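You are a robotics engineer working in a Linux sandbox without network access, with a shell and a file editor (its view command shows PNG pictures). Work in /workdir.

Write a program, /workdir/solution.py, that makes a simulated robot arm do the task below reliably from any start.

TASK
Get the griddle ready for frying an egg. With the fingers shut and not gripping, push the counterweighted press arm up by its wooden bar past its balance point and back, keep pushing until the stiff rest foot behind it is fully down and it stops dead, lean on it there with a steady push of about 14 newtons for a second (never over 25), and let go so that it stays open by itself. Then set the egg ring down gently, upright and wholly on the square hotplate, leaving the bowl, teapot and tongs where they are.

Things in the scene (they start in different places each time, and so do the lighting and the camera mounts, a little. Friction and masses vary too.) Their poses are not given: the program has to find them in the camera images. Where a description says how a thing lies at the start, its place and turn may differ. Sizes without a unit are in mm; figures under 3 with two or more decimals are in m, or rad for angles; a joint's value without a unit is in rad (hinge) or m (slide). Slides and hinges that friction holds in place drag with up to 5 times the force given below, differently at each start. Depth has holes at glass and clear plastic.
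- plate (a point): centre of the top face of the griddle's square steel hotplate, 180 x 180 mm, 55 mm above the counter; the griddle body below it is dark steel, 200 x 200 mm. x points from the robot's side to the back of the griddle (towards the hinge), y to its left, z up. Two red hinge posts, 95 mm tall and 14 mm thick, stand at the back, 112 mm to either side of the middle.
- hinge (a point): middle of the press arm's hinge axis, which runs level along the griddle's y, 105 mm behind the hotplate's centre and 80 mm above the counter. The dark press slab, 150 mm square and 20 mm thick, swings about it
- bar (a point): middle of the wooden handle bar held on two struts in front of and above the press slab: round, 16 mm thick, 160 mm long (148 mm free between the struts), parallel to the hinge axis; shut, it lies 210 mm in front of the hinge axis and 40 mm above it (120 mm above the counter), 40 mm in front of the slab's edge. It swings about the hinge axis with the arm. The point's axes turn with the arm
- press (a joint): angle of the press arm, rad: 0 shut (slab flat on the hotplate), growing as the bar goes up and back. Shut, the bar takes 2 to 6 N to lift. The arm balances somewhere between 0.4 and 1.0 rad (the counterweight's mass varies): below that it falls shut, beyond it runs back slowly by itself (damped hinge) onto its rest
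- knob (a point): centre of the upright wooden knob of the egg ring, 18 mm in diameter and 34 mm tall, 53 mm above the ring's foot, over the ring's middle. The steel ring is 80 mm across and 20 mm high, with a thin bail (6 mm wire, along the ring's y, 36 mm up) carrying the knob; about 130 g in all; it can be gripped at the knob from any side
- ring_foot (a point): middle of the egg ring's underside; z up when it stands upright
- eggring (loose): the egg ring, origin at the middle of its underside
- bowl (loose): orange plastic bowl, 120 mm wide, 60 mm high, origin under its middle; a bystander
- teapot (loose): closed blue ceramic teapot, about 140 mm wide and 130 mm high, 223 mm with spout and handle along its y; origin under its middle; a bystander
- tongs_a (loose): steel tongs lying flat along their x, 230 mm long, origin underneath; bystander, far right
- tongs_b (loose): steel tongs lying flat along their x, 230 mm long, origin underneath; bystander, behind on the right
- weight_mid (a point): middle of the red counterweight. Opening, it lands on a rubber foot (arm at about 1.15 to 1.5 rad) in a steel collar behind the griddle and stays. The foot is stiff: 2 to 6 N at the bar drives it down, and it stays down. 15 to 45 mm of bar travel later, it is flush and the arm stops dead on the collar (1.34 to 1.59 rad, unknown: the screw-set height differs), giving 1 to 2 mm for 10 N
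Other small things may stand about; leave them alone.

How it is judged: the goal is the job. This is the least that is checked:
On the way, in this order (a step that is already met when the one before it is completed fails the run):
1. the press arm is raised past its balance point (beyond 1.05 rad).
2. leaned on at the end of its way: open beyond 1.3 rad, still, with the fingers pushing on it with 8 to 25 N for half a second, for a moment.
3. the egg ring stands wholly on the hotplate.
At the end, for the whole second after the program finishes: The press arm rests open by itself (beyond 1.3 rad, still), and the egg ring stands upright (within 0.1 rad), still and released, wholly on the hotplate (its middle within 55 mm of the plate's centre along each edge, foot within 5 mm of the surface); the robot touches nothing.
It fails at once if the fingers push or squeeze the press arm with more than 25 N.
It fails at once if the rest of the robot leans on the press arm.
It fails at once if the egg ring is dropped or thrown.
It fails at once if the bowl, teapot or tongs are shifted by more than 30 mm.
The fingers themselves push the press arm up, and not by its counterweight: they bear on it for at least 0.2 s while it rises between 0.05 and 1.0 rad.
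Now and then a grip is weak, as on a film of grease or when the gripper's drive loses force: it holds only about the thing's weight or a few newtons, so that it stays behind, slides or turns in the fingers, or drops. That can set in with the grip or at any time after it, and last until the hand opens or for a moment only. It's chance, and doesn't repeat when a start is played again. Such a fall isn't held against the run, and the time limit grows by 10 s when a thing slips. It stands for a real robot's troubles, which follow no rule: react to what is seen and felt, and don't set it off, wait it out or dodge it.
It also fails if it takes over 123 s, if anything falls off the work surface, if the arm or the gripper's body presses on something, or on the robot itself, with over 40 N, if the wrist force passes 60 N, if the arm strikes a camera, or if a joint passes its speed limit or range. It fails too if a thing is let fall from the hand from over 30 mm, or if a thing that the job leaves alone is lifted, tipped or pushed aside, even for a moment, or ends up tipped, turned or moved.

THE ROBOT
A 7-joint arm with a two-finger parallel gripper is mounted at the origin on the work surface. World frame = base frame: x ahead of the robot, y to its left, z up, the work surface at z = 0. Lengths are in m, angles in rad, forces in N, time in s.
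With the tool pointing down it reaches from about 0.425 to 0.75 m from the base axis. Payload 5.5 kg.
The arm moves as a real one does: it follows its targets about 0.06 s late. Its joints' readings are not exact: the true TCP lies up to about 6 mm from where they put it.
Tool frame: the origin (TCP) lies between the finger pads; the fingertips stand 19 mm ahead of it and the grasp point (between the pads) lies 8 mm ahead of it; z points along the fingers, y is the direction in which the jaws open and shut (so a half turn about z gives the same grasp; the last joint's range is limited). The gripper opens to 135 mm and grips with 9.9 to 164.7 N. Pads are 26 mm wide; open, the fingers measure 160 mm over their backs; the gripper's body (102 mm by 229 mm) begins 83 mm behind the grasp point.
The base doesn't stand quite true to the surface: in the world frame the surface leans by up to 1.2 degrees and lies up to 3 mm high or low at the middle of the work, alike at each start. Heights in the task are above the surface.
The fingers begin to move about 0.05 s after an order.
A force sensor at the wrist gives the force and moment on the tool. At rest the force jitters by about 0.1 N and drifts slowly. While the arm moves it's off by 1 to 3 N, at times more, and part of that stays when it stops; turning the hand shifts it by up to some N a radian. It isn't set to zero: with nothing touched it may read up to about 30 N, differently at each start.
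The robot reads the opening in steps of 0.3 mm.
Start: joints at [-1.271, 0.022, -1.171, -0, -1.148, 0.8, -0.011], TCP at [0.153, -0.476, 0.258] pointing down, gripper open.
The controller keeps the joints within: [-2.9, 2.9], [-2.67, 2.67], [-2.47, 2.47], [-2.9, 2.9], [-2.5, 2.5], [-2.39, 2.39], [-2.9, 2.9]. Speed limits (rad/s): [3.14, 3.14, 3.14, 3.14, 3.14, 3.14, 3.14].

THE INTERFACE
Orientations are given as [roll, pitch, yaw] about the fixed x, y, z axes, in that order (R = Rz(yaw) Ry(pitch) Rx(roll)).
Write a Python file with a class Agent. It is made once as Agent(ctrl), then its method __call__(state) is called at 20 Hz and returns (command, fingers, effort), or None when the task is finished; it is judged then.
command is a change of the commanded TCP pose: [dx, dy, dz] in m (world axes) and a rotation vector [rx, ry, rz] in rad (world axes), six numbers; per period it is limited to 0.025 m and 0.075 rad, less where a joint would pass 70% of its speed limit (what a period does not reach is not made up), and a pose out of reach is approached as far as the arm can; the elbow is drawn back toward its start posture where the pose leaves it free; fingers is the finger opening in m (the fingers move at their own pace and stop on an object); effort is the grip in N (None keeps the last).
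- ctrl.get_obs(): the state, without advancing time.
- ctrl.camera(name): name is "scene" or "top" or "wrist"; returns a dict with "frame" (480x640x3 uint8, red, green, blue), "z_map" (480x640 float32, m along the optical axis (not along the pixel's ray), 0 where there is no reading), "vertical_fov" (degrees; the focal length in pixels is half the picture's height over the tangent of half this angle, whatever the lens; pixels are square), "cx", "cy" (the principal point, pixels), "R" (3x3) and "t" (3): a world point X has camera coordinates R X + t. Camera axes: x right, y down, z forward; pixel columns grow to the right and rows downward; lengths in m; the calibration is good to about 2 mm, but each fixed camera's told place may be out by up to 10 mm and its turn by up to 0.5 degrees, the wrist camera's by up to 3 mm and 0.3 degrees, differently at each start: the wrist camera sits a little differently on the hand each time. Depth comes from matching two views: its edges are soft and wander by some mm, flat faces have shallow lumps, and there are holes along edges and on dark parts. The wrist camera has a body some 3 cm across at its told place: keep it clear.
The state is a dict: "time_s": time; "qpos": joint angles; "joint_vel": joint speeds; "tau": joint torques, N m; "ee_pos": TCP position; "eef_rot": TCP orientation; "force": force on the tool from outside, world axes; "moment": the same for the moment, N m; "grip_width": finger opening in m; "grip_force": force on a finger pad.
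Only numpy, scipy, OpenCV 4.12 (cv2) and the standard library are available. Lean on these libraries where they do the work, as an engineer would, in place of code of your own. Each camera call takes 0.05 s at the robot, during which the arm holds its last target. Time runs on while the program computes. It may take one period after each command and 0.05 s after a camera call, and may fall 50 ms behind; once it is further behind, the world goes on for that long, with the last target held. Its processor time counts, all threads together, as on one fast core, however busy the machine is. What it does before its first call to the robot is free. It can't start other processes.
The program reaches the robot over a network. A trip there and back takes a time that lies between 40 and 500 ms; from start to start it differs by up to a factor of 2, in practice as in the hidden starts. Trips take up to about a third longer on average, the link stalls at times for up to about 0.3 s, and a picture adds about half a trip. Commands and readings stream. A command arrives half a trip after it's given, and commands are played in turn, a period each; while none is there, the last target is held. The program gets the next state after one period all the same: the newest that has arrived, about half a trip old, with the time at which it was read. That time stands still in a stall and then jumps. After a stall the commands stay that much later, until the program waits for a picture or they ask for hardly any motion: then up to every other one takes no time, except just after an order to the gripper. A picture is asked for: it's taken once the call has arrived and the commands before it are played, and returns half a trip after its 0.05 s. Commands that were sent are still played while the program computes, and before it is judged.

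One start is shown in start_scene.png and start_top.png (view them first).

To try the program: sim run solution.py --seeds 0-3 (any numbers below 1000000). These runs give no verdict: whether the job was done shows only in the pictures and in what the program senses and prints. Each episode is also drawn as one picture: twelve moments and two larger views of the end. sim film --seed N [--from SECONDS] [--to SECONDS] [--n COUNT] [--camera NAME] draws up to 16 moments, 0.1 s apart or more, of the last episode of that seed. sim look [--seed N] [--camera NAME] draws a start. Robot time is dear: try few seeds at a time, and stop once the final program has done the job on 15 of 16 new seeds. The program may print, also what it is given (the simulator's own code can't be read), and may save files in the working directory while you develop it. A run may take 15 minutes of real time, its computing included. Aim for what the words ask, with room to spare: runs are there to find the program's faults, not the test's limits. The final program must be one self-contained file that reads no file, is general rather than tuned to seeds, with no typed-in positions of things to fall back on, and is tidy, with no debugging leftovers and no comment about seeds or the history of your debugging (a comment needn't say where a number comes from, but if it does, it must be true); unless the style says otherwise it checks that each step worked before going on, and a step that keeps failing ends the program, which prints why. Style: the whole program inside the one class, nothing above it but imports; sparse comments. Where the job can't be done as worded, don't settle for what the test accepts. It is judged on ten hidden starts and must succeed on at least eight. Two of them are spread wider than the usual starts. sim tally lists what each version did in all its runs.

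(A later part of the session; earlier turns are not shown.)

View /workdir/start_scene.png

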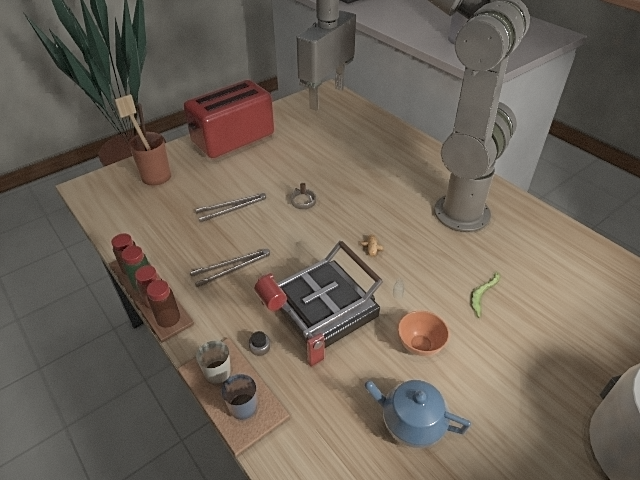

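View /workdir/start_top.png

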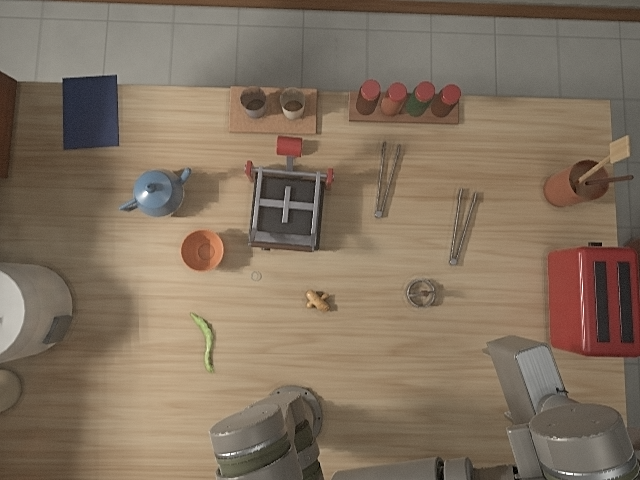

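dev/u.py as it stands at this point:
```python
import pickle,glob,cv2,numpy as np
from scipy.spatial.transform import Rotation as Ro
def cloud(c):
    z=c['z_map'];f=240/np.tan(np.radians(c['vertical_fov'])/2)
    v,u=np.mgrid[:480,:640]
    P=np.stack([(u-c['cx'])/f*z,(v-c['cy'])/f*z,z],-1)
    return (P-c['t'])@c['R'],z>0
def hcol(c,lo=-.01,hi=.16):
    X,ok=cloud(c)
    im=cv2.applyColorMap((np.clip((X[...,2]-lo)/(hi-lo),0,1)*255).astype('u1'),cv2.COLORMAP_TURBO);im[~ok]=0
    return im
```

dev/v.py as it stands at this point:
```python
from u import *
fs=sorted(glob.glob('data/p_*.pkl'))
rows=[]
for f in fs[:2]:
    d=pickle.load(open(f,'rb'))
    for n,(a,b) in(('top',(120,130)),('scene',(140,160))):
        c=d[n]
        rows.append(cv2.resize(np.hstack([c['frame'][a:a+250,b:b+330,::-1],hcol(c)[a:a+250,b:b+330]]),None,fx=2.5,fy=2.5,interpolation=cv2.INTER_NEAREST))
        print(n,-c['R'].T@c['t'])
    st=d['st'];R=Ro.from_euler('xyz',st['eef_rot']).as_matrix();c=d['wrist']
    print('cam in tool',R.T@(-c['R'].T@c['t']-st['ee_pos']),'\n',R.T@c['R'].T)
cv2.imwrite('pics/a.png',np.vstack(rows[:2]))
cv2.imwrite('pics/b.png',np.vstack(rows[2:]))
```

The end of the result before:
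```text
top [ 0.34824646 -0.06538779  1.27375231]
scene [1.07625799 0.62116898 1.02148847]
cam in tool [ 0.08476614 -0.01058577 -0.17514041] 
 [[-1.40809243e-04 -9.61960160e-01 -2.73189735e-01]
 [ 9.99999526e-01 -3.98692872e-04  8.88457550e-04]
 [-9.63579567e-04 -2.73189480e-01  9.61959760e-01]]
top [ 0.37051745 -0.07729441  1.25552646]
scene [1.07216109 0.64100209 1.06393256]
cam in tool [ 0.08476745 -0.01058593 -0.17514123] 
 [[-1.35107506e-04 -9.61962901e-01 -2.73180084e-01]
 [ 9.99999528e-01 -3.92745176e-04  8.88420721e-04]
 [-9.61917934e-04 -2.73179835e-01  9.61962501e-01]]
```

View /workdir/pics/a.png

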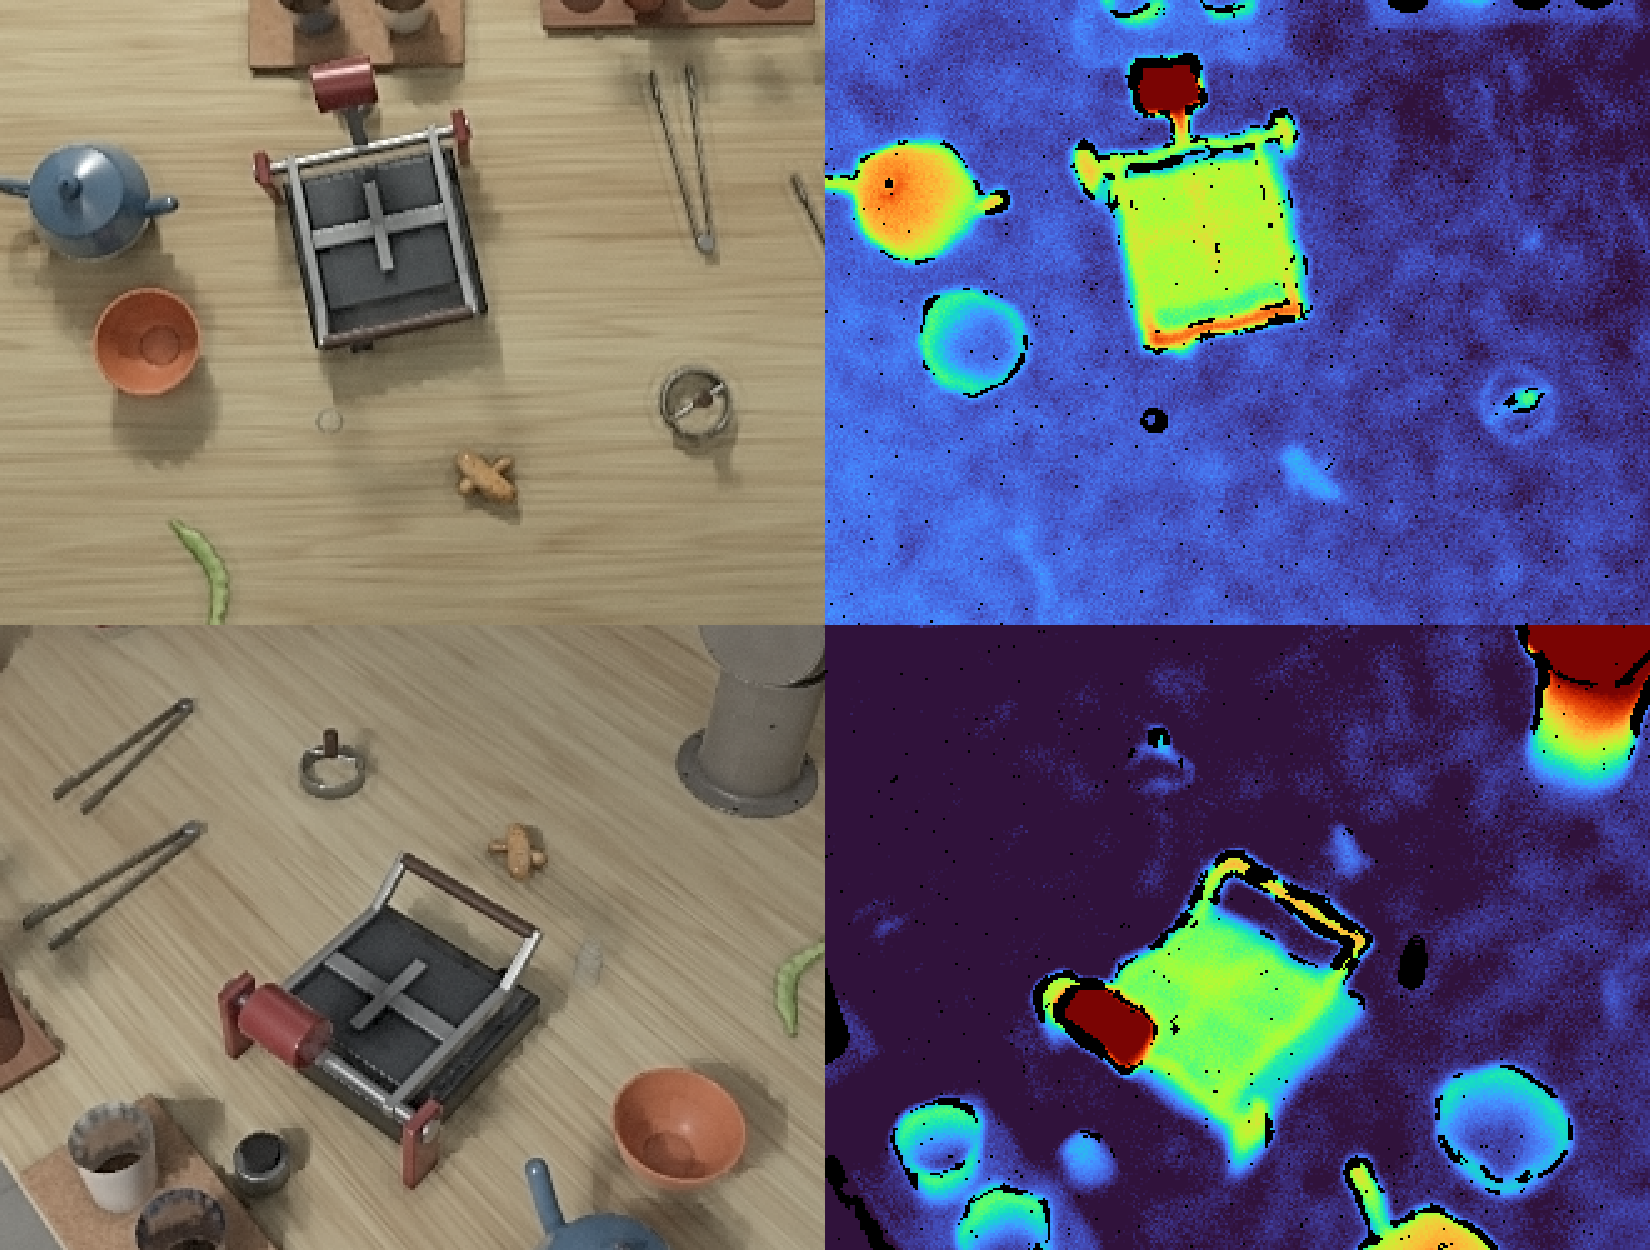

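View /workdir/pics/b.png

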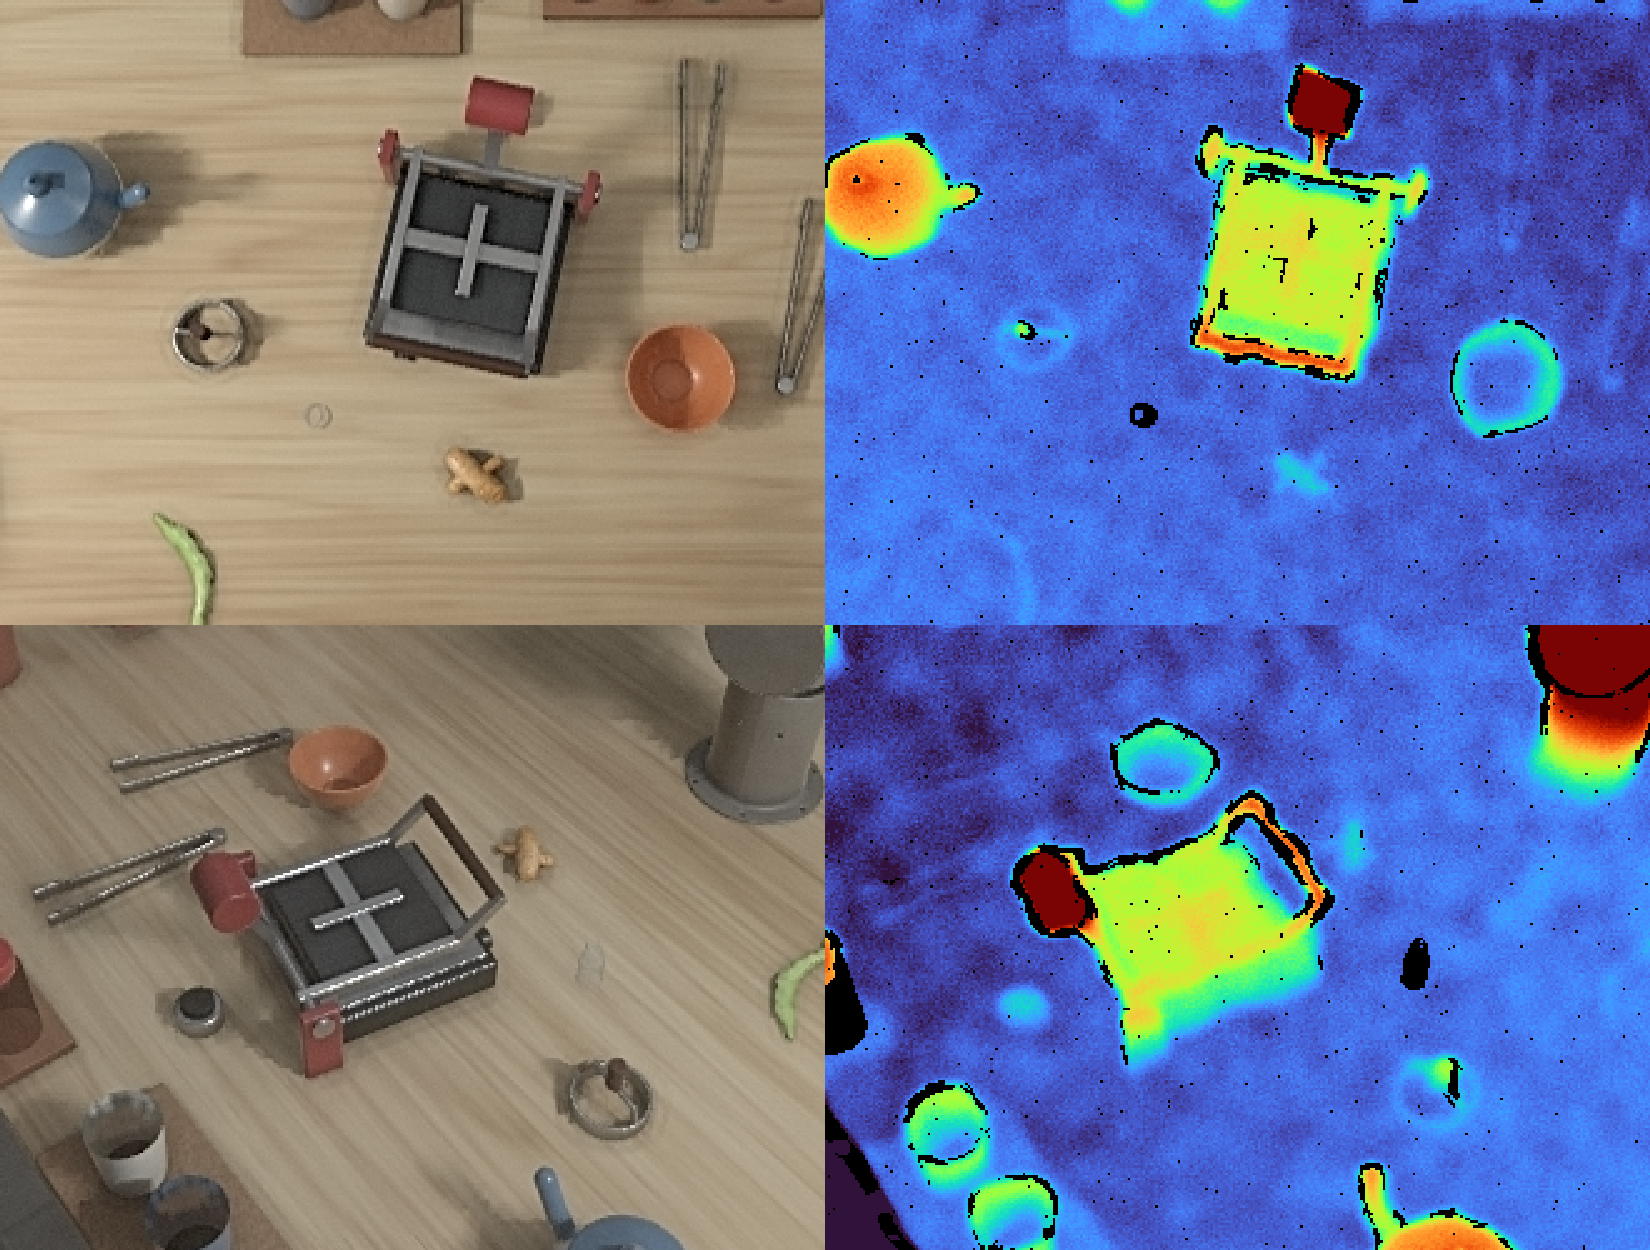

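```bash
cd /workdir; cat > dev/coarse.py <<'E'
from u import *
G=0.004;X0,Y0,NX,NY=0.15,-0.65,200,325
def plane(X,ok):
    P=X[::4,::4][ok[::4,::4]]
    P=P[(P[:,0]>.15)&(P[:,0]<.85)&(abs(P[:,1])<.6)&(abs(P[:,2])<.04)]
    A=np.c_[P[:,:2],np.ones(len(P))];k=np.ones(len(P),bool)
    for tol in(.015,.008,.005,.004,.004):
        c=np.linalg.lstsq(A[k],P[k,2],rcond=None)[0];k=abs(A@c-P[:,2])<tol
    return c
def proj(c,P):
    f=240/np.tan(np.radians(c['vertical_fov'])/2);Q=P@c['R'].T+c['t']
    return Q[...,:2]/Q[...,2:]*f+[c['cx'],c['cy']]
def ortho(c,pl,h,g=.002):
    x,y=np.meshgrid(X0+np.arange(int(.8/g))*g,Y0+np.arange(int(1.3/g))*g,indexing='ij')
    uv=proj(c,np.stack([x,y,pl[0]*x+pl[1]*y+pl[2]+h],-1)).astype('f4')
    return cv2.remap(c['frame'],uv[...,0],uv[...,1],cv2.INTER_LINEAR)
if __name__=='__main__':
  rows=[]
  for f in sorted(glob.glob('data/p_*.pkl')):
    d=pickle.load(open(f,'rb'));c=d['top'];X,ok=cloud(c);pl=plane(X,ok);print(pl,plane(*cloud(d['scene'])))
    h=X[...,2]-X[...,:2]@pl[:2]-pl[2]
    rgb=c['frame'].astype(float)
    red=ok&(rgb[...,0]>1.7*rgb[...,1])&(h>.15)&(abs(X[...,1])<.3)
    print('weight',np.median(X[red],0),np.percentile(h[red],[50,90]))
    im=ortho(c,pl,.015);a=im.astype('f4')+8
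    s=np.log(a[...,0]/a[...,2]);s=cv2.GaussianBlur(s,(0,0),.7)
    rows.append(np.hstack([im[::-1,::-1,::-1],cv2.cvtColor(np.clip(s[::-1,::-1]*300,0,255).astype('u1'),8)]))
  cv2.imwrite('pics/a.png',np.vstack(rows))
E
python3 dev/coarse.py
```

View /workdir/pics/a.png

```text
[-0.01172988  0.01751521  0.00850765] [-0.00807353  0.01465046 -0.005526  ]
weight [0.70906944 0.08353098 0.18885922] [0.18699972 0.19510804]
[-0.01072264  0.01146961  0.01388944] [-0.01515429  0.01452628  0.01659286]
weight [ 0.69526536 -0.08805968  0.19648821] [0.19104103 0.19787606]
[-0.01052645  0.00443074  0.01405481] [-0.00751226  0.0063292   0.00762733]
weight [0.69780724 0.02391167 0.19788237] [0.19099197 0.19821166]
[-0.00592951  0.01159959  0.00985558] [-0.00966651  0.01746775 -0.0053185 ]
weight [ 0.70179519 -0.14399341  0.1952657 ] [0.19146255 0.1995746 ]
```

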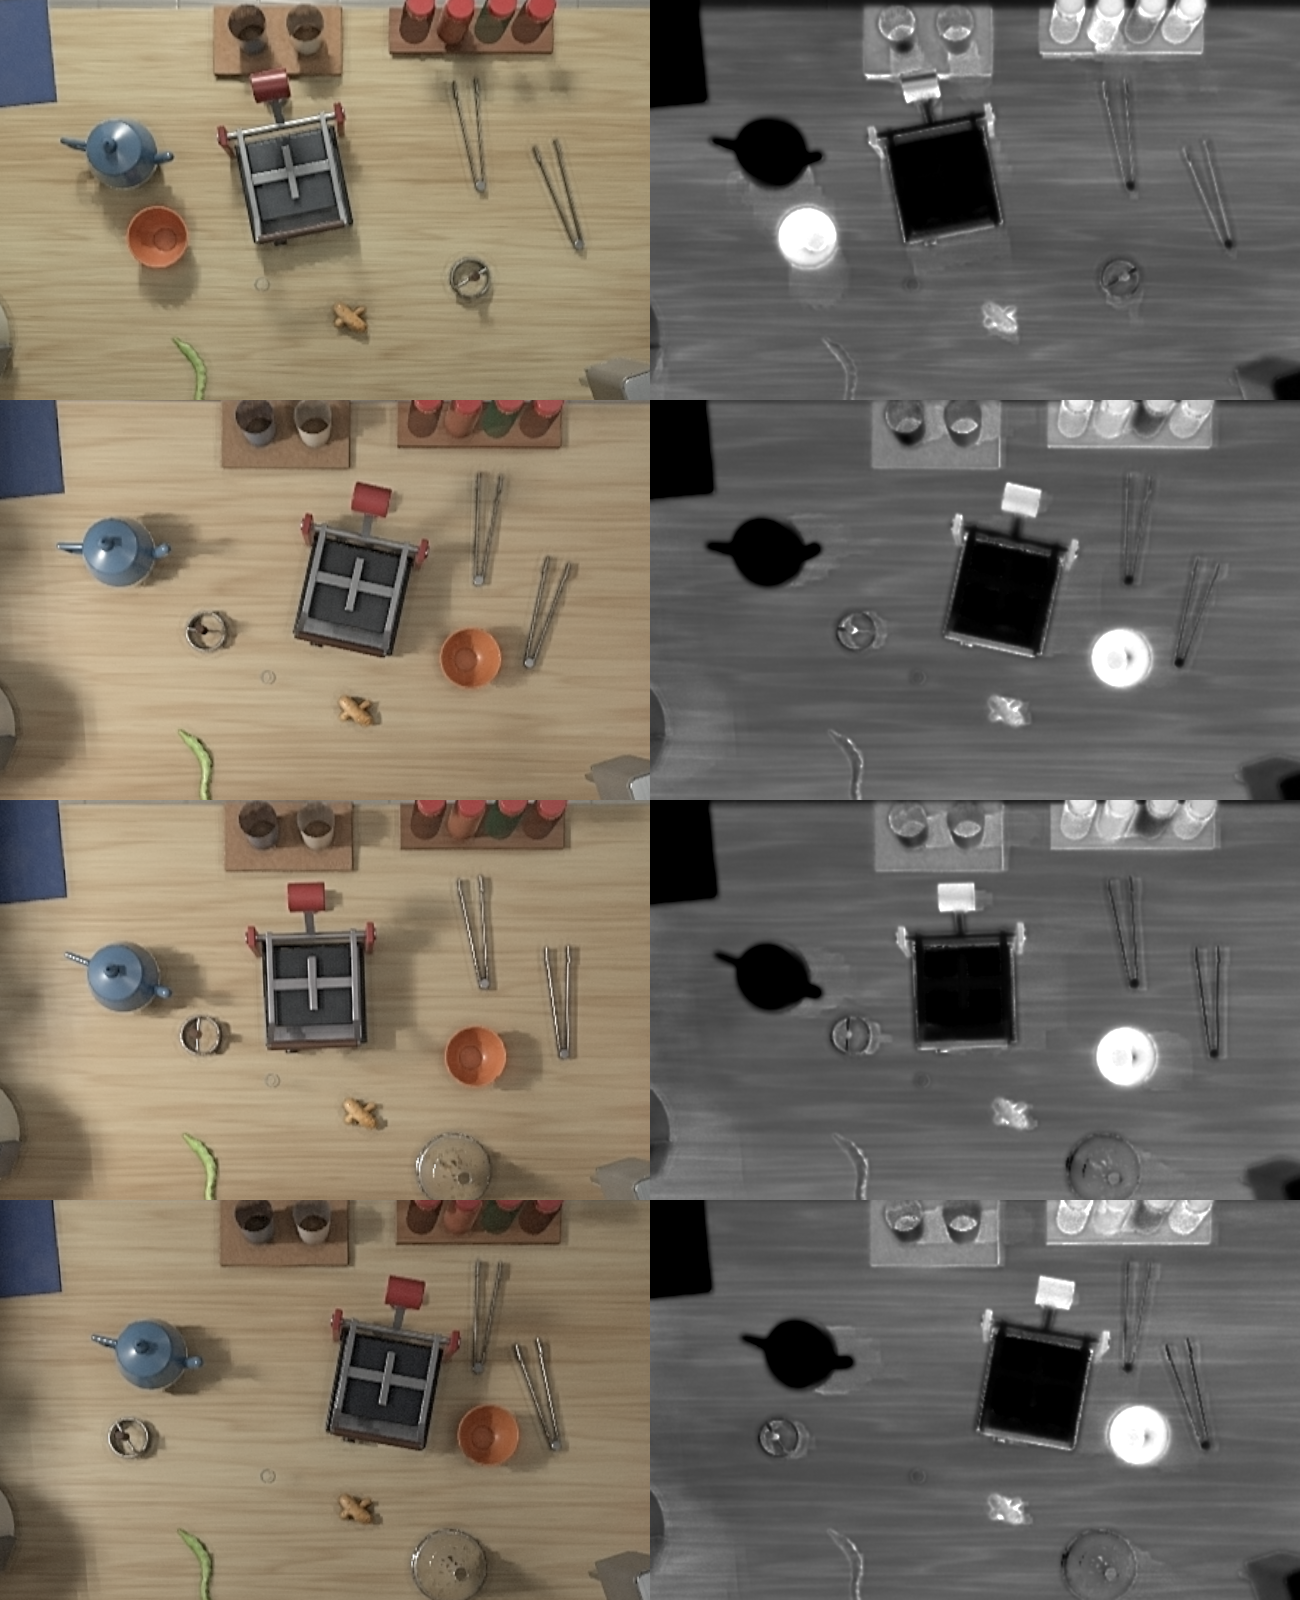

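```bash
cd /workdir; cat > dev/explore.py <<'E'
import numpy as np, cv2, pickle, time
from scipy.spatial.transform import Rotation as Ro
from scipy import ndimage as ndi
class Agent:
    def __init__(s, ctrl):
        s.ctrl=ctrl; s.gen=None; s.log=[]; s.pics=[]; s.fingers=.135
    def __call__(s, st):
        s.st=st
        if s.gen is None:
            s.p=st['ee_pos'].copy(); s.R=Ro.from_euler('xyz',st['eef_rot']); s.gen=s.job()
        s.log.append((dict(st),s.p.copy(),s.R.as_quat()))
        c=next(s.gen,None)
        if c is None: pickle.dump((s.log,s.pics),open('/workdir/data/e_%d.pkl'%int(time.time()*1000),'wb'))
        return c
    def step(s,p=None,R=None):
        p=s.p if p is None else p; R=s.R if R is None else R
        c=np.r_[p-s.p,(R*s.R.inv()).as_rotvec()]; s.p,s.R=p,R
        return c,s.fingers,20.
    def move(s,p,R,v=.25,w=.8):
        p0,R0=s.p,s.R; p=np.array(p); r=(R*R0.inv()).as_rotvec()
        n=int(max(np.linalg.norm(p-p0)/v,np.linalg.norm(r)/w,.3)*1.5/.05)+1
        for i in range(1,n+1):
            u=i/n;u=u*u*(3-2*u)
            yield s.step(p0+u*(p-p0),Ro.from_rotvec(u*r)*R0)
        for i in range(18): yield s.step()
        Rm=Ro.from_euler('xyz',s.st['eef_rot'])
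        print(round(s.st['time_s'],2),p.round(3),'err',((s.st['ee_pos']-p)*1e3).round(1),round((Rm*R.inv()).magnitude(),3),s.st['qpos'].round(2),s.st['force'].round(1))
        if np.linalg.norm(s.st['ee_pos']-p)>.004: s.p=s.st['ee_pos'].copy(); s.R=Rm
    def tool(s,yaw,tilt):
        return Ro.from_euler('z',yaw)*Ro.from_euler('y',np.pi-tilt)
    def pic(s,*ns):
        for n in ns: s.pics.append((n,s.ctrl.camera(n),dict(s.st)))
    def job(s):
        s.pic('top','scene')
        yield from s.move([.42,-.3,.33],s.tool(-.6,0))
        yield from s.move([.53,.045,.33],s.tool(0.15,0)); s.pic('wrist')
        yield from s.move([.50,.045,.25],s.tool(0.15,0)); s.pic('wrist')
        s.fingers=0
        yield from s.move([.45,.02,.22],s.tool(0.15,.3)); s.pic('wrist','scene')
        yield from s.move([.45,.02,.20],s.tool(0.15,.6)); s.pic('wrist','scene')
        yield from s.move([.45,.02,.20],s.tool(0.15,.85)); s.pic('wrist','scene')
        yield from s.move([.55,-.1,.33],s.tool(0.3,.5))
        yield from s.move([.72,-.1,.31],s.tool(-0.3,.3))
        yield from s.move([.74,-.1,.31],s.tool(0,.0))
        s.fingers=.06
        yield from s.move([.42,-.28,.25],s.tool(-.6,0));s.pic('wrist')
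        yield from s.move([.40,-.28,.14],s.tool(-.6,0));s.pic('wrist')
        yield from s.move([.40,-.28,.14],s.tool(-.6,.35));s.pic('wrist')
        yield from s.move([.40,-.28,.14],s.tool(.2,.35));s.pic('wrist')
E
sim run dev/explore.py --seeds 0
```

```text
seed 0: ran (32.72 s)
  peaks (forces smoothed over 0.04 s; joint_speed as a share of its limit): {'wrist_N': 3.13, 'joint_speed': 0.62}
  printed:
    3.48 [ 0.42 -0.3   0.33] err [ 0.3 -0.2  0.7] 0.002 [-0.63  0.11 -0.94  0.   -1.11  0.98 -0.03] [  3.9   9.1 -15.5]
    6.58 [0.53  0.045 0.33 ] err [ 0.1 -0.1  0.6] 0.002 [ 0.07  0.15 -0.9   0.   -1.09  1.   -0.08] [  3.3   8.2 -15.6]
    8.38 [0.5   0.045 0.25 ] err [ 0.1 -0.3  0.6] 0.001 [ 0.08  0.02 -1.19  0.   -1.14  0.79 -0.07] [  3.1   8.5 -15.2]
    10.23 [0.45 0.02 0.22] err [ 0.9 -0.5  1.4] 0.005 [-0.03 -0.5  -1.71  0.05 -1.24  0.39 -0.17] [  3.2   8.4 -15.8]
    12.42 [0.45 0.02 0.2 ] err [0.1 0.5 0.4] 0.002 [-0.2  -0.92 -2.09  0.2  -1.29  0.11 -0.33] [  3.1   8.6 -16.4]
    14.52 [0.45 0.02 0.2 ] err [-0.4  0.3 -1. ] 0.002 [-0.77 -1.36 -2.4   0.64 -1.5   0.01 -0.76] [  3.5   8.5 -16.2]
    17.36 [ 0.55 -0.1   0.33] err [ 0.2 -0.3  0.3] 0.001 [-0.53 -0.29 -1.42  0.36 -1.13  0.52 -0.73] [  3.2   7.9 -16.1]
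    19.46 [ 0.72 -0.1   0.31] err [ 0.2 -0.3  1.2] 0.003 [-0.11  0.32 -0.83 -0.06 -0.86  0.83  0.18] [  3.2   8.7 -15.5]
    21.15 [ 0.74 -0.1   0.31] err [ 0.1 -0.5  0.4] 0.001 [-0.14  0.89 -0.16 -0.   -0.4   1.69 -0.14] [  3.2   8.7 -15.5]
    24.31 [ 0.42 -0.28  0.25] err [-0.3 -0.1  1.1] 0.003 [-0.6   0.   -1.22  0.   -1.06  0.86  0.  ] [  4.    8.9 -15.5]
    26.28 [ 0.4  -0.28  0.14] err [ 0.1 -0.2  0.4] 0.002 [-0.62 -0.04 -1.48  0.   -1.08  0.62 -0.02] [  3.6   9.3 -15.7]
    28.23 [ 0.4  -0.28  0.14] err [ 0.1 -0.6  0.8] 0.002 [-0.64 -0.48 -1.89  0.01 -1.12  0.26 -0.04] [  3.5   9.  -16.1]
    30.98 [ 0.4  -0.28  0.14] err [ 0.4 -0.6  0.7] 0.002 [-0.97 -0.29 -1.75  0.32 -1.13  0.41 -1.16] [  3.2   8.2 -15.5]
seed 0 drawn, picture: /workdir/pics/film_5_0.png
1 run
```

```bash
cd /workdir; cat > dev/v.py <<'E'
from u import *
log,pics=pickle.load(open(sorted(glob.glob('data/e_*'))[-1],'rb'))
W=[c for n,c,s in pics if n=='wrist']
t=[np.hstack([c['frame'][...,::-1],hcol(c)]) for c in W]
cv2.imwrite('pics/a.png',np.vstack(t[:3]));cv2.imwrite('pics/b.png',np.vstack(t[5:8]))
S=[c['frame'][...,::-1] for n,c,s in pics if n=='scene']
cv2.imwrite('pics/c.png',np.vstack([np.hstack(S[:2]),np.hstack(S[2:4])]))
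E
python3 dev/v.py
```

View /workdir/pics/a.png

View /workdir/pics/b.png

View /workdir/pics/c.png

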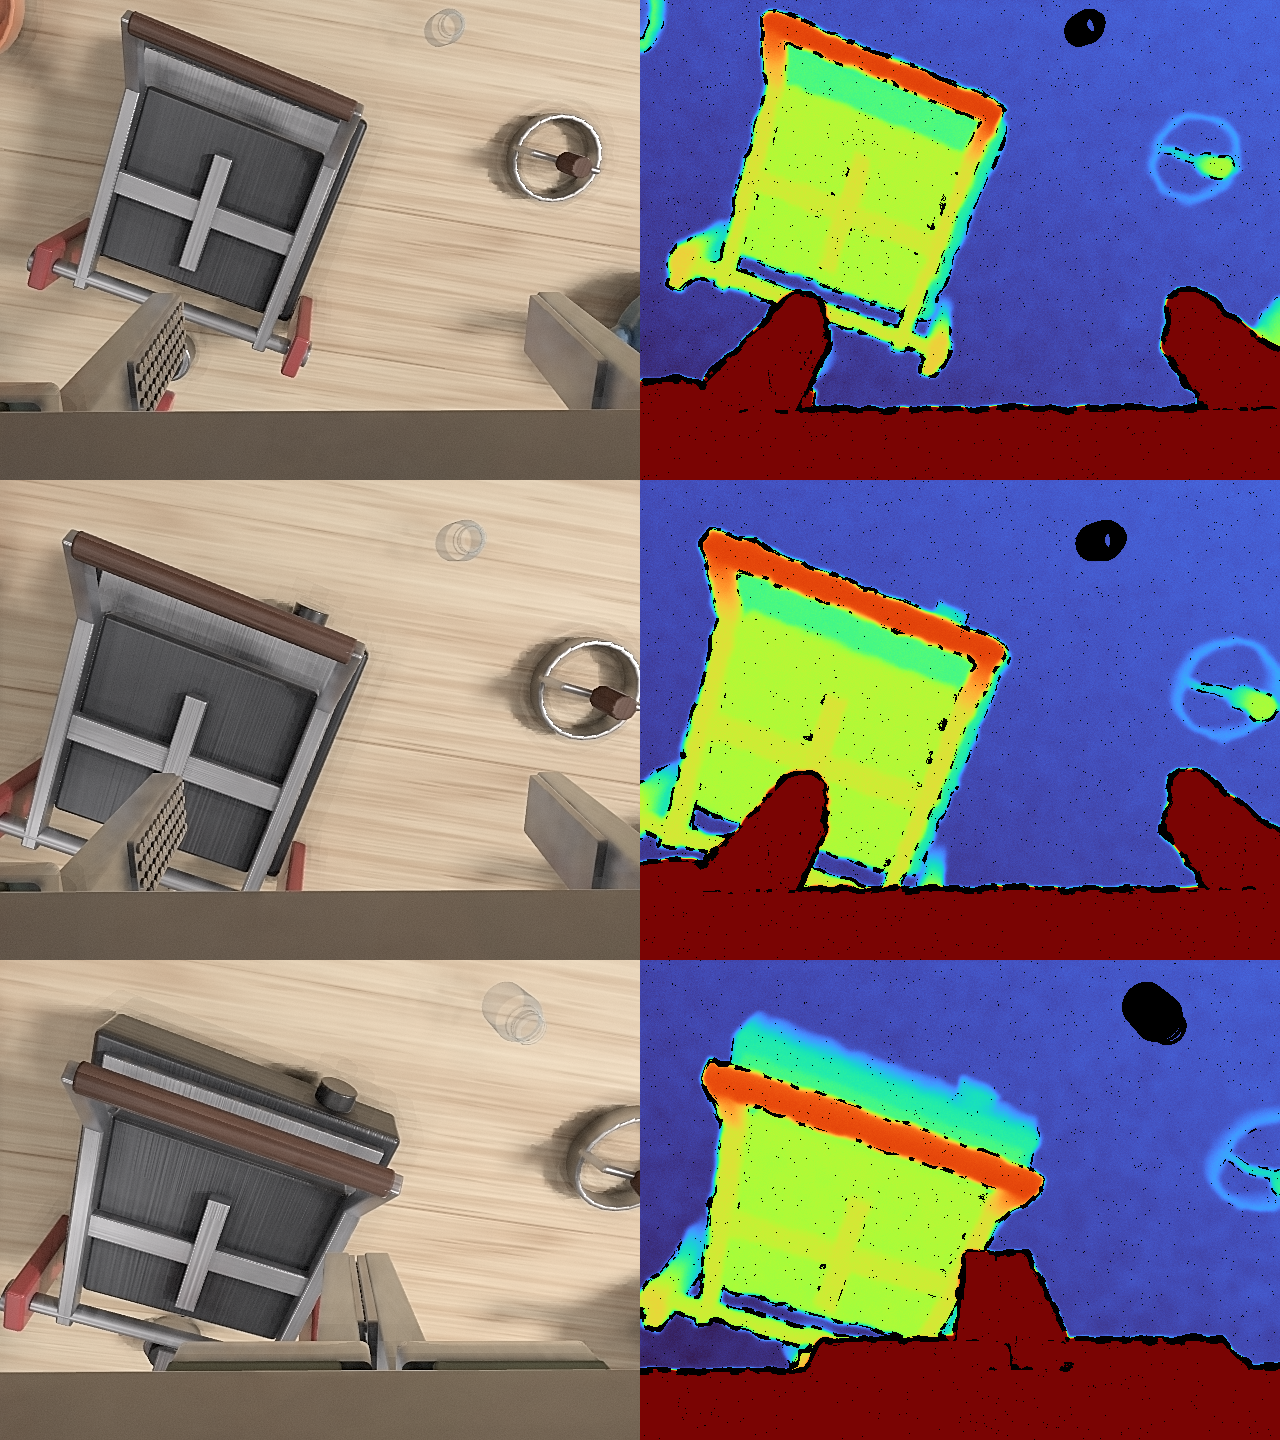

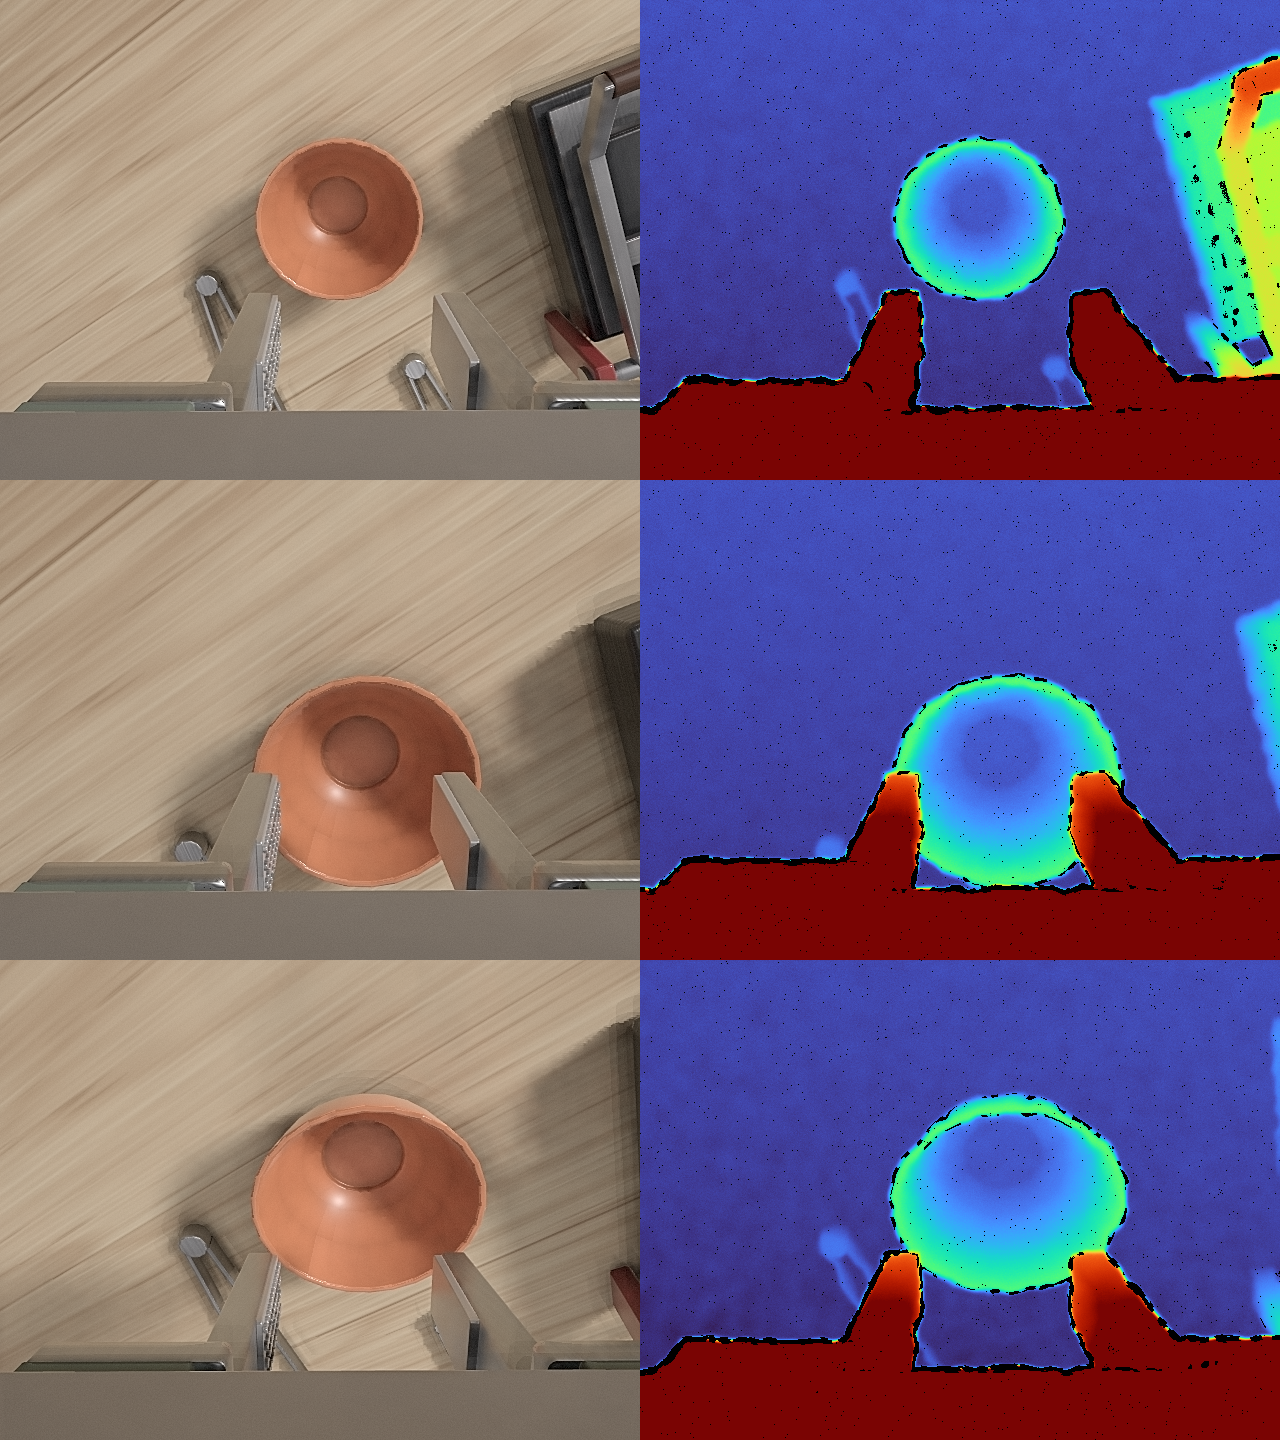

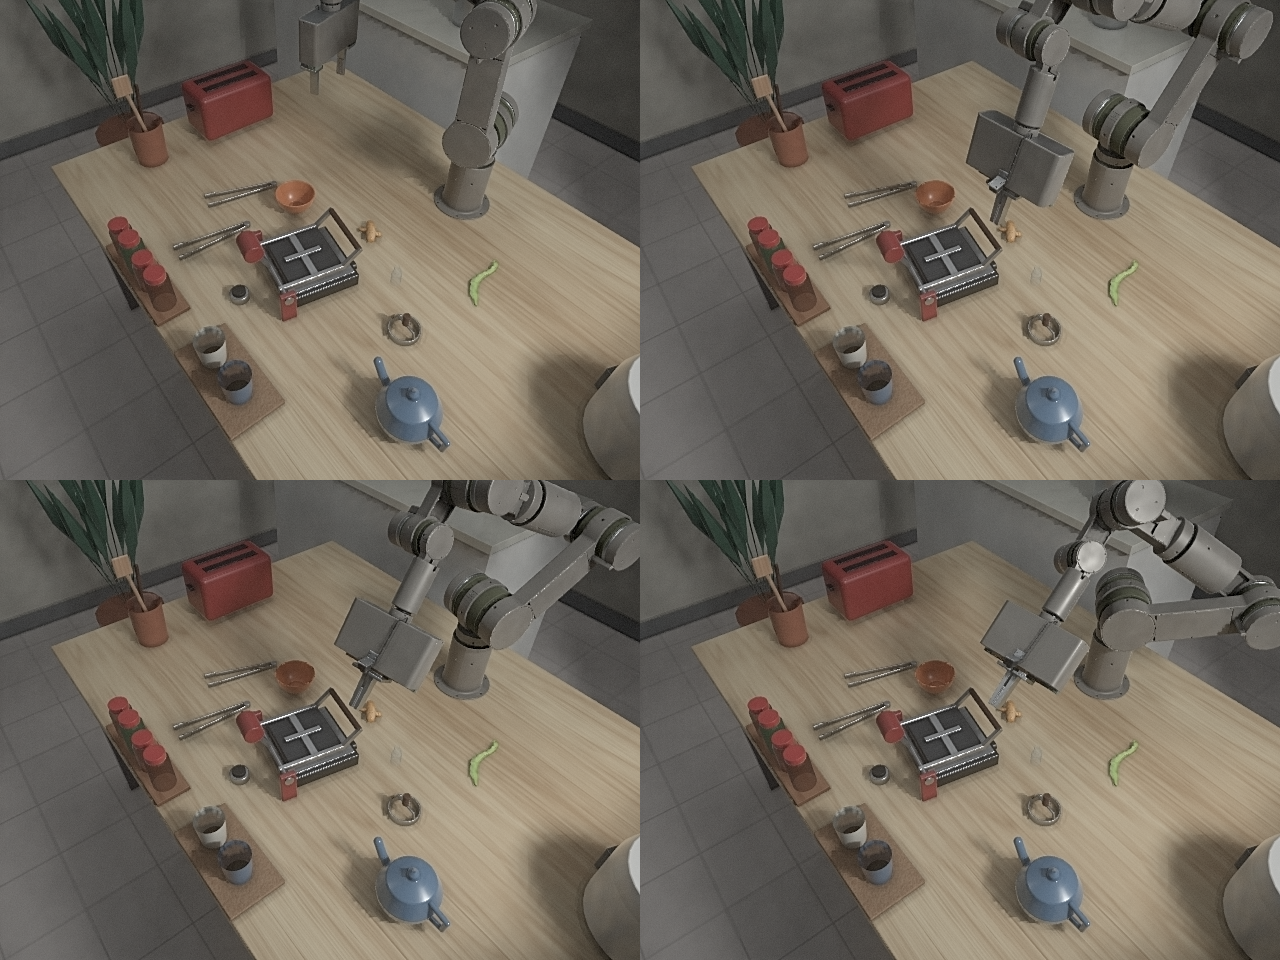

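```bash
cd /workdir; cat > dev/kin.py <<'E'
from u import *
from scipy.optimize import least_squares
AX=np.array([[0,0,1],[0,1,0],[0,-1,0],[0,0,1],[0,-1,0],[0,1,0],[0,0,1.]])
def fk(q,L,full=False):
    R=np.eye(3);p=np.zeros(3);ps=[];ax=[]
    for i in range(7):
        ps.append(p);ax.append(R@AX[i])
        R=R@Ro.from_rotvec(AX[i]*q[i]).as_matrix();p=p+R@L[i]
    return (p,R,np.array(ps),np.array(ax)) if full else (p,R)
if __name__=='__main__':
    log,pics=pickle.load(open(sorted(glob.glob('data/e_*'))[0],'rb'))
    S=[l[0] for l in log[::6]]
    for sg in (1,-1):
      for s7 in (1,-1):
        AX[3,2]=sg;AX[6,2]=s7
        e=[Ro.from_matrix(fk(s['qpos'],np.zeros((7,3)))[1].T@Ro.from_euler('xyz',s['eef_rot']).as_matrix()) for s in S]
        print(sg,s7,e[0].as_rotvec().round(3),max((x*e[0].inv()).magnitude() for x in e))
    AX[3,2]=1;AX[6,2]=1
    f=lambda x:np.r_[np.concatenate([fk(s['qpos'],x.reshape(7,3))[0]-s['ee_pos'] for s in S]),1e-4*x]
    r=least_squares(f,np.zeros(21));print(r.x.reshape(7,3).round(4),abs(r.fun).max());np.save('data/L.npy',r.x.reshape(7,3))
    W=[(c,s) for n,c,s in pics if n=='wrist']
    c,s=W[2];X,ok=cloud(c);R=Ro.from_euler('xyz',s['eef_rot']).as_matrix();T=(X[ok]-s['ee_pos'])@R
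    T=T[(T[:,2]<.03)&(abs(T[:,0])<.06)]
    for z in np.arange(-.1,.03,.006):
        k=(abs(T[:,2]-z)<.003)
        if k.sum()>20:print(round(z,3),k.sum(),np.percentile(T[k,0],[10,50,90]).round(4),np.percentile(T[k,1],[1,99]).round(4))
    t=np.array([l[0]['time_s'] for l in log]);print(np.diff(t)[:150].round(2))
    for l in log[:40]:print(round(l[0]['time_s'],3),l[0]['ee_pos'].round(4),l[1].round(4))
E
python3 dev/kin.py
```

```text
1 1 [ 0. -0.  0.] 8.511944445596611e-16
1 -1 [ 0.    -0.    -0.023] 2.287364036726421
-1 1 [-0. -0. -0.] 1.2852453983914989
-1 -1 [-0.    -0.    -0.023] 2.3161517556222773
[[ 0.      0.0071  0.2785]
 [-0.      0.0071  0.3138]
 [-0.      0.0071  0.2123]
 [ 0.     -0.0052  0.2123]
 [ 0.     -0.0052  0.1367]
 [-0.     -0.0052  0.198 ]
 [ 0.     -0.      0.198 ]] 3.138299980684091e-05
-0.1 14302 [0.0311 0.0316 0.0321] [-0.0624  0.0398]
-0.094 5165 [0.0302 0.0313 0.0319] [-0.0646  0.0422]
-0.088 1296 [0.0262 0.0276 0.029 ] [-0.0691  0.0456]
-0.082 4449 [0.0242 0.0249 0.0255] [-0.0543  0.0435]
-0.076 4613 [0.0239 0.0246 0.0251] [-0.0416  0.0447]
-0.07 752 [0.0189 0.0225 0.0237] [-0.0738  0.05  ]
-0.064 378 [0.0125 0.0188 0.0203] [-0.0848  0.0579]
-0.058 315 [0.0091 0.0146 0.0169] [-0.0752  0.0627]
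-0.052 346 [0.0075 0.0116 0.0138] [-0.082   0.0493]
-0.046 764 [0.0074 0.0102 0.0109] [-0.0427  0.0391]
-0.04 1073 [0.0038 0.0101 0.0107] [-0.0293  0.042 ]
-0.034 1278 [0.0039 0.0096 0.0106] [-0.0289  0.0364]
-0.028 847 [0.0088 0.0102 0.0108] [-0.0125  0.0191]
-0.022 703 [0.0085 0.0102 0.0108] [-0.0131  0.0169]
-0.016 651 [0.009  0.0102 0.0108] [-0.0124  0.0184]
-0.01 551 [0.0091 0.0102 0.0108] [-0.0117  0.0185]
-0.004 471 [0.0087 0.0102 0.0109] [-0.0124  0.0262]
0.002 451 [0.0085 0.0101 0.0108] [-0.0126  0.0174]
0.008 380 [0.0085 0.0103 0.011 ] [-0.0118  0.0189]
0.014 163 [0.0054 0.0095 0.0107] [-0.0179  0.0215]
0.02 81 [-0.0009  0.007   0.0092] [-0.1355  0.0216]
0.026 44 [-0.0314  0.005   0.0069] [-0.0894  0.0505]
[0.62 0.06 0.05 0.05 0.04 0.05 0.06 0.05 0.04 0.06 0.05 0.05 0.04 0.06
 0.05 0.05 0.04 0.06 0.04 0.06 0.04 0.06 0.05 0.05 0.04 0.06 0.05 0.05
 0.04 0.05 0.05 0.06 0.05 0.05 0.04 0.06 0.04 0.05 0.05 0.06 0.04 0.05
 0.05 0.05 0.05 0.06 0.04 0.05 0.06 0.04 0.06 0.05 0.05 0.04 0.06 0.05
 0.05 0.04 0.05 0.06 0.04 0.05 0.05 0.06 0.05 0.04 0.06 0.04 0.06 0.04
 0.05 0.06 0.04 0.06 0.05 0.05 0.05 0.05 0.05 0.04 0.06 0.05 0.04 0.06
 0.05 0.04 0.05 0.06 0.04 0.05 0.04 0.06 0.05 0.06 0.05 0.05 0.05 0.05
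 0.05 0.04 0.05 0.06 0.05 0.05 0.05 0.05 0.04 0.06 0.05 0.04 0.06 0.05
 0.04 0.06 0.03 0.07 0.04 0.06 0.05 0.05 0.4  0.04 0.06 0.04 0.06 0.04
 0.06 0.04 0.06 0.05 0.05 0.05 0.05 0.05 0.04 0.06 0.05 0.05 0.05 0.04
 0.05 0.05 0.05 0.05 0.06 0.05 0.04 0.06 0.05 0.4 ]
0.0 [ 0.1528 -0.4757  0.257 ] [ 0.1528 -0.4757  0.257 ]
0.625 [ 0.1528 -0.4757  0.257 ] [ 0.1533 -0.4754  0.2571]
0.683 [ 0.1528 -0.4757  0.257 ] [ 0.1548 -0.4744  0.2575]
0.733 [ 0.1528 -0.4757  0.257 ] [ 0.1571 -0.4729  0.2581]
0.783 [ 0.1528 -0.4757  0.257 ] [ 0.1603 -0.4708  0.259 ]
0.825 [ 0.1528 -0.4757  0.257 ] [ 0.1643 -0.4682  0.2601]
0.875 [ 0.1529 -0.4757  0.257 ] [ 0.1691 -0.465   0.2614]
0.933 [ 0.1544 -0.4752  0.257 ] [ 0.1745 -0.4615  0.2629]
0.983 [ 0.157  -0.4743  0.2571] [ 0.1806 -0.4574  0.2646]
1.025 [ 0.1601 -0.4734  0.258 ] [ 0.1873 -0.453   0.2664]
1.083 [ 0.1653 -0.4709  0.2597] [ 0.1946 -0.4483  0.2684]
1.133 [ 0.1705 -0.4676  0.2613] [ 0.2023 -0.4432  0.2705]
1.183 [ 0.1763 -0.4639  0.263 ] [ 0.2105 -0.4378  0.2727]
1.225 [ 0.1815 -0.4598  0.2644] [ 0.2191 -0.4321  0.2751]
1.283 [ 0.1893 -0.4538  0.2663] [ 0.2281 -0.4262  0.2775]
1.333 [ 0.1966 -0.4486  0.2678] [ 0.2374 -0.4201  0.2801]
1.383 [ 0.2043 -0.4429  0.2691] [ 0.2469 -0.4139  0.2827]
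1.425 [ 0.2104 -0.4385  0.2705] [ 0.2566 -0.4075  0.2853]
1.483 [ 0.2197 -0.4323  0.2728] [ 0.2664 -0.401   0.288 ]
1.525 [ 0.2271 -0.4274  0.2747] [ 0.2764 -0.3944  0.2907]
1.583 [ 0.2379 -0.4203  0.2777] [ 0.2864 -0.3879  0.2935]
1.625 [ 0.2458 -0.4151  0.2799] [ 0.2964 -0.3813  0.2962]
1.683 [ 0.2571 -0.4077  0.2832] [ 0.3064 -0.3747  0.2989]
1.733 [ 0.267  -0.4011  0.2865] [ 0.3162 -0.3682  0.3016]
1.783 [ 0.2769 -0.3944  0.2902] [ 0.326  -0.3619  0.3043]
1.825 [ 0.285  -0.3886  0.2935] [ 0.3355 -0.3556  0.3069]
1.883 [ 0.2963 -0.3804  0.2978] [ 0.3447 -0.3495  0.3094]
1.933 [ 0.3057 -0.3732  0.3007] [ 0.3537 -0.3436  0.3119]
1.983 [ 0.3148 -0.366   0.3034] [ 0.3623 -0.338   0.3142]
2.025 [ 0.3227 -0.3604  0.3055] [ 0.3705 -0.3326  0.3165]
2.075 [ 0.3322 -0.3542  0.3082] [ 0.3783 -0.3275  0.3186]
2.125 [ 0.3415 -0.3482  0.3108] [ 0.3855 -0.3227  0.3206]
2.183 [ 0.3519 -0.3414  0.3137] [ 0.3922 -0.3183  0.3224]
2.233 [ 0.3605 -0.3358  0.3161] [ 0.3983 -0.3143  0.3241]
2.283 [ 0.3686 -0.3304  0.3183] [ 0.4038 -0.3107  0.3256]
2.325 [ 0.3751 -0.3261  0.3201] [ 0.4085 -0.3076  0.3269]
2.383 [ 0.3835 -0.3206  0.3224] [ 0.4125 -0.3049  0.328 ]
2.425 [ 0.3891 -0.3169  0.324 ] [ 0.4157 -0.3028  0.3288]
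2.475 [ 0.3955 -0.313   0.3257] [ 0.4181 -0.3013  0.3295]
2.525 [ 0.4014 -0.3097  0.3271] [ 0.4195 -0.3003  0.3299]
```

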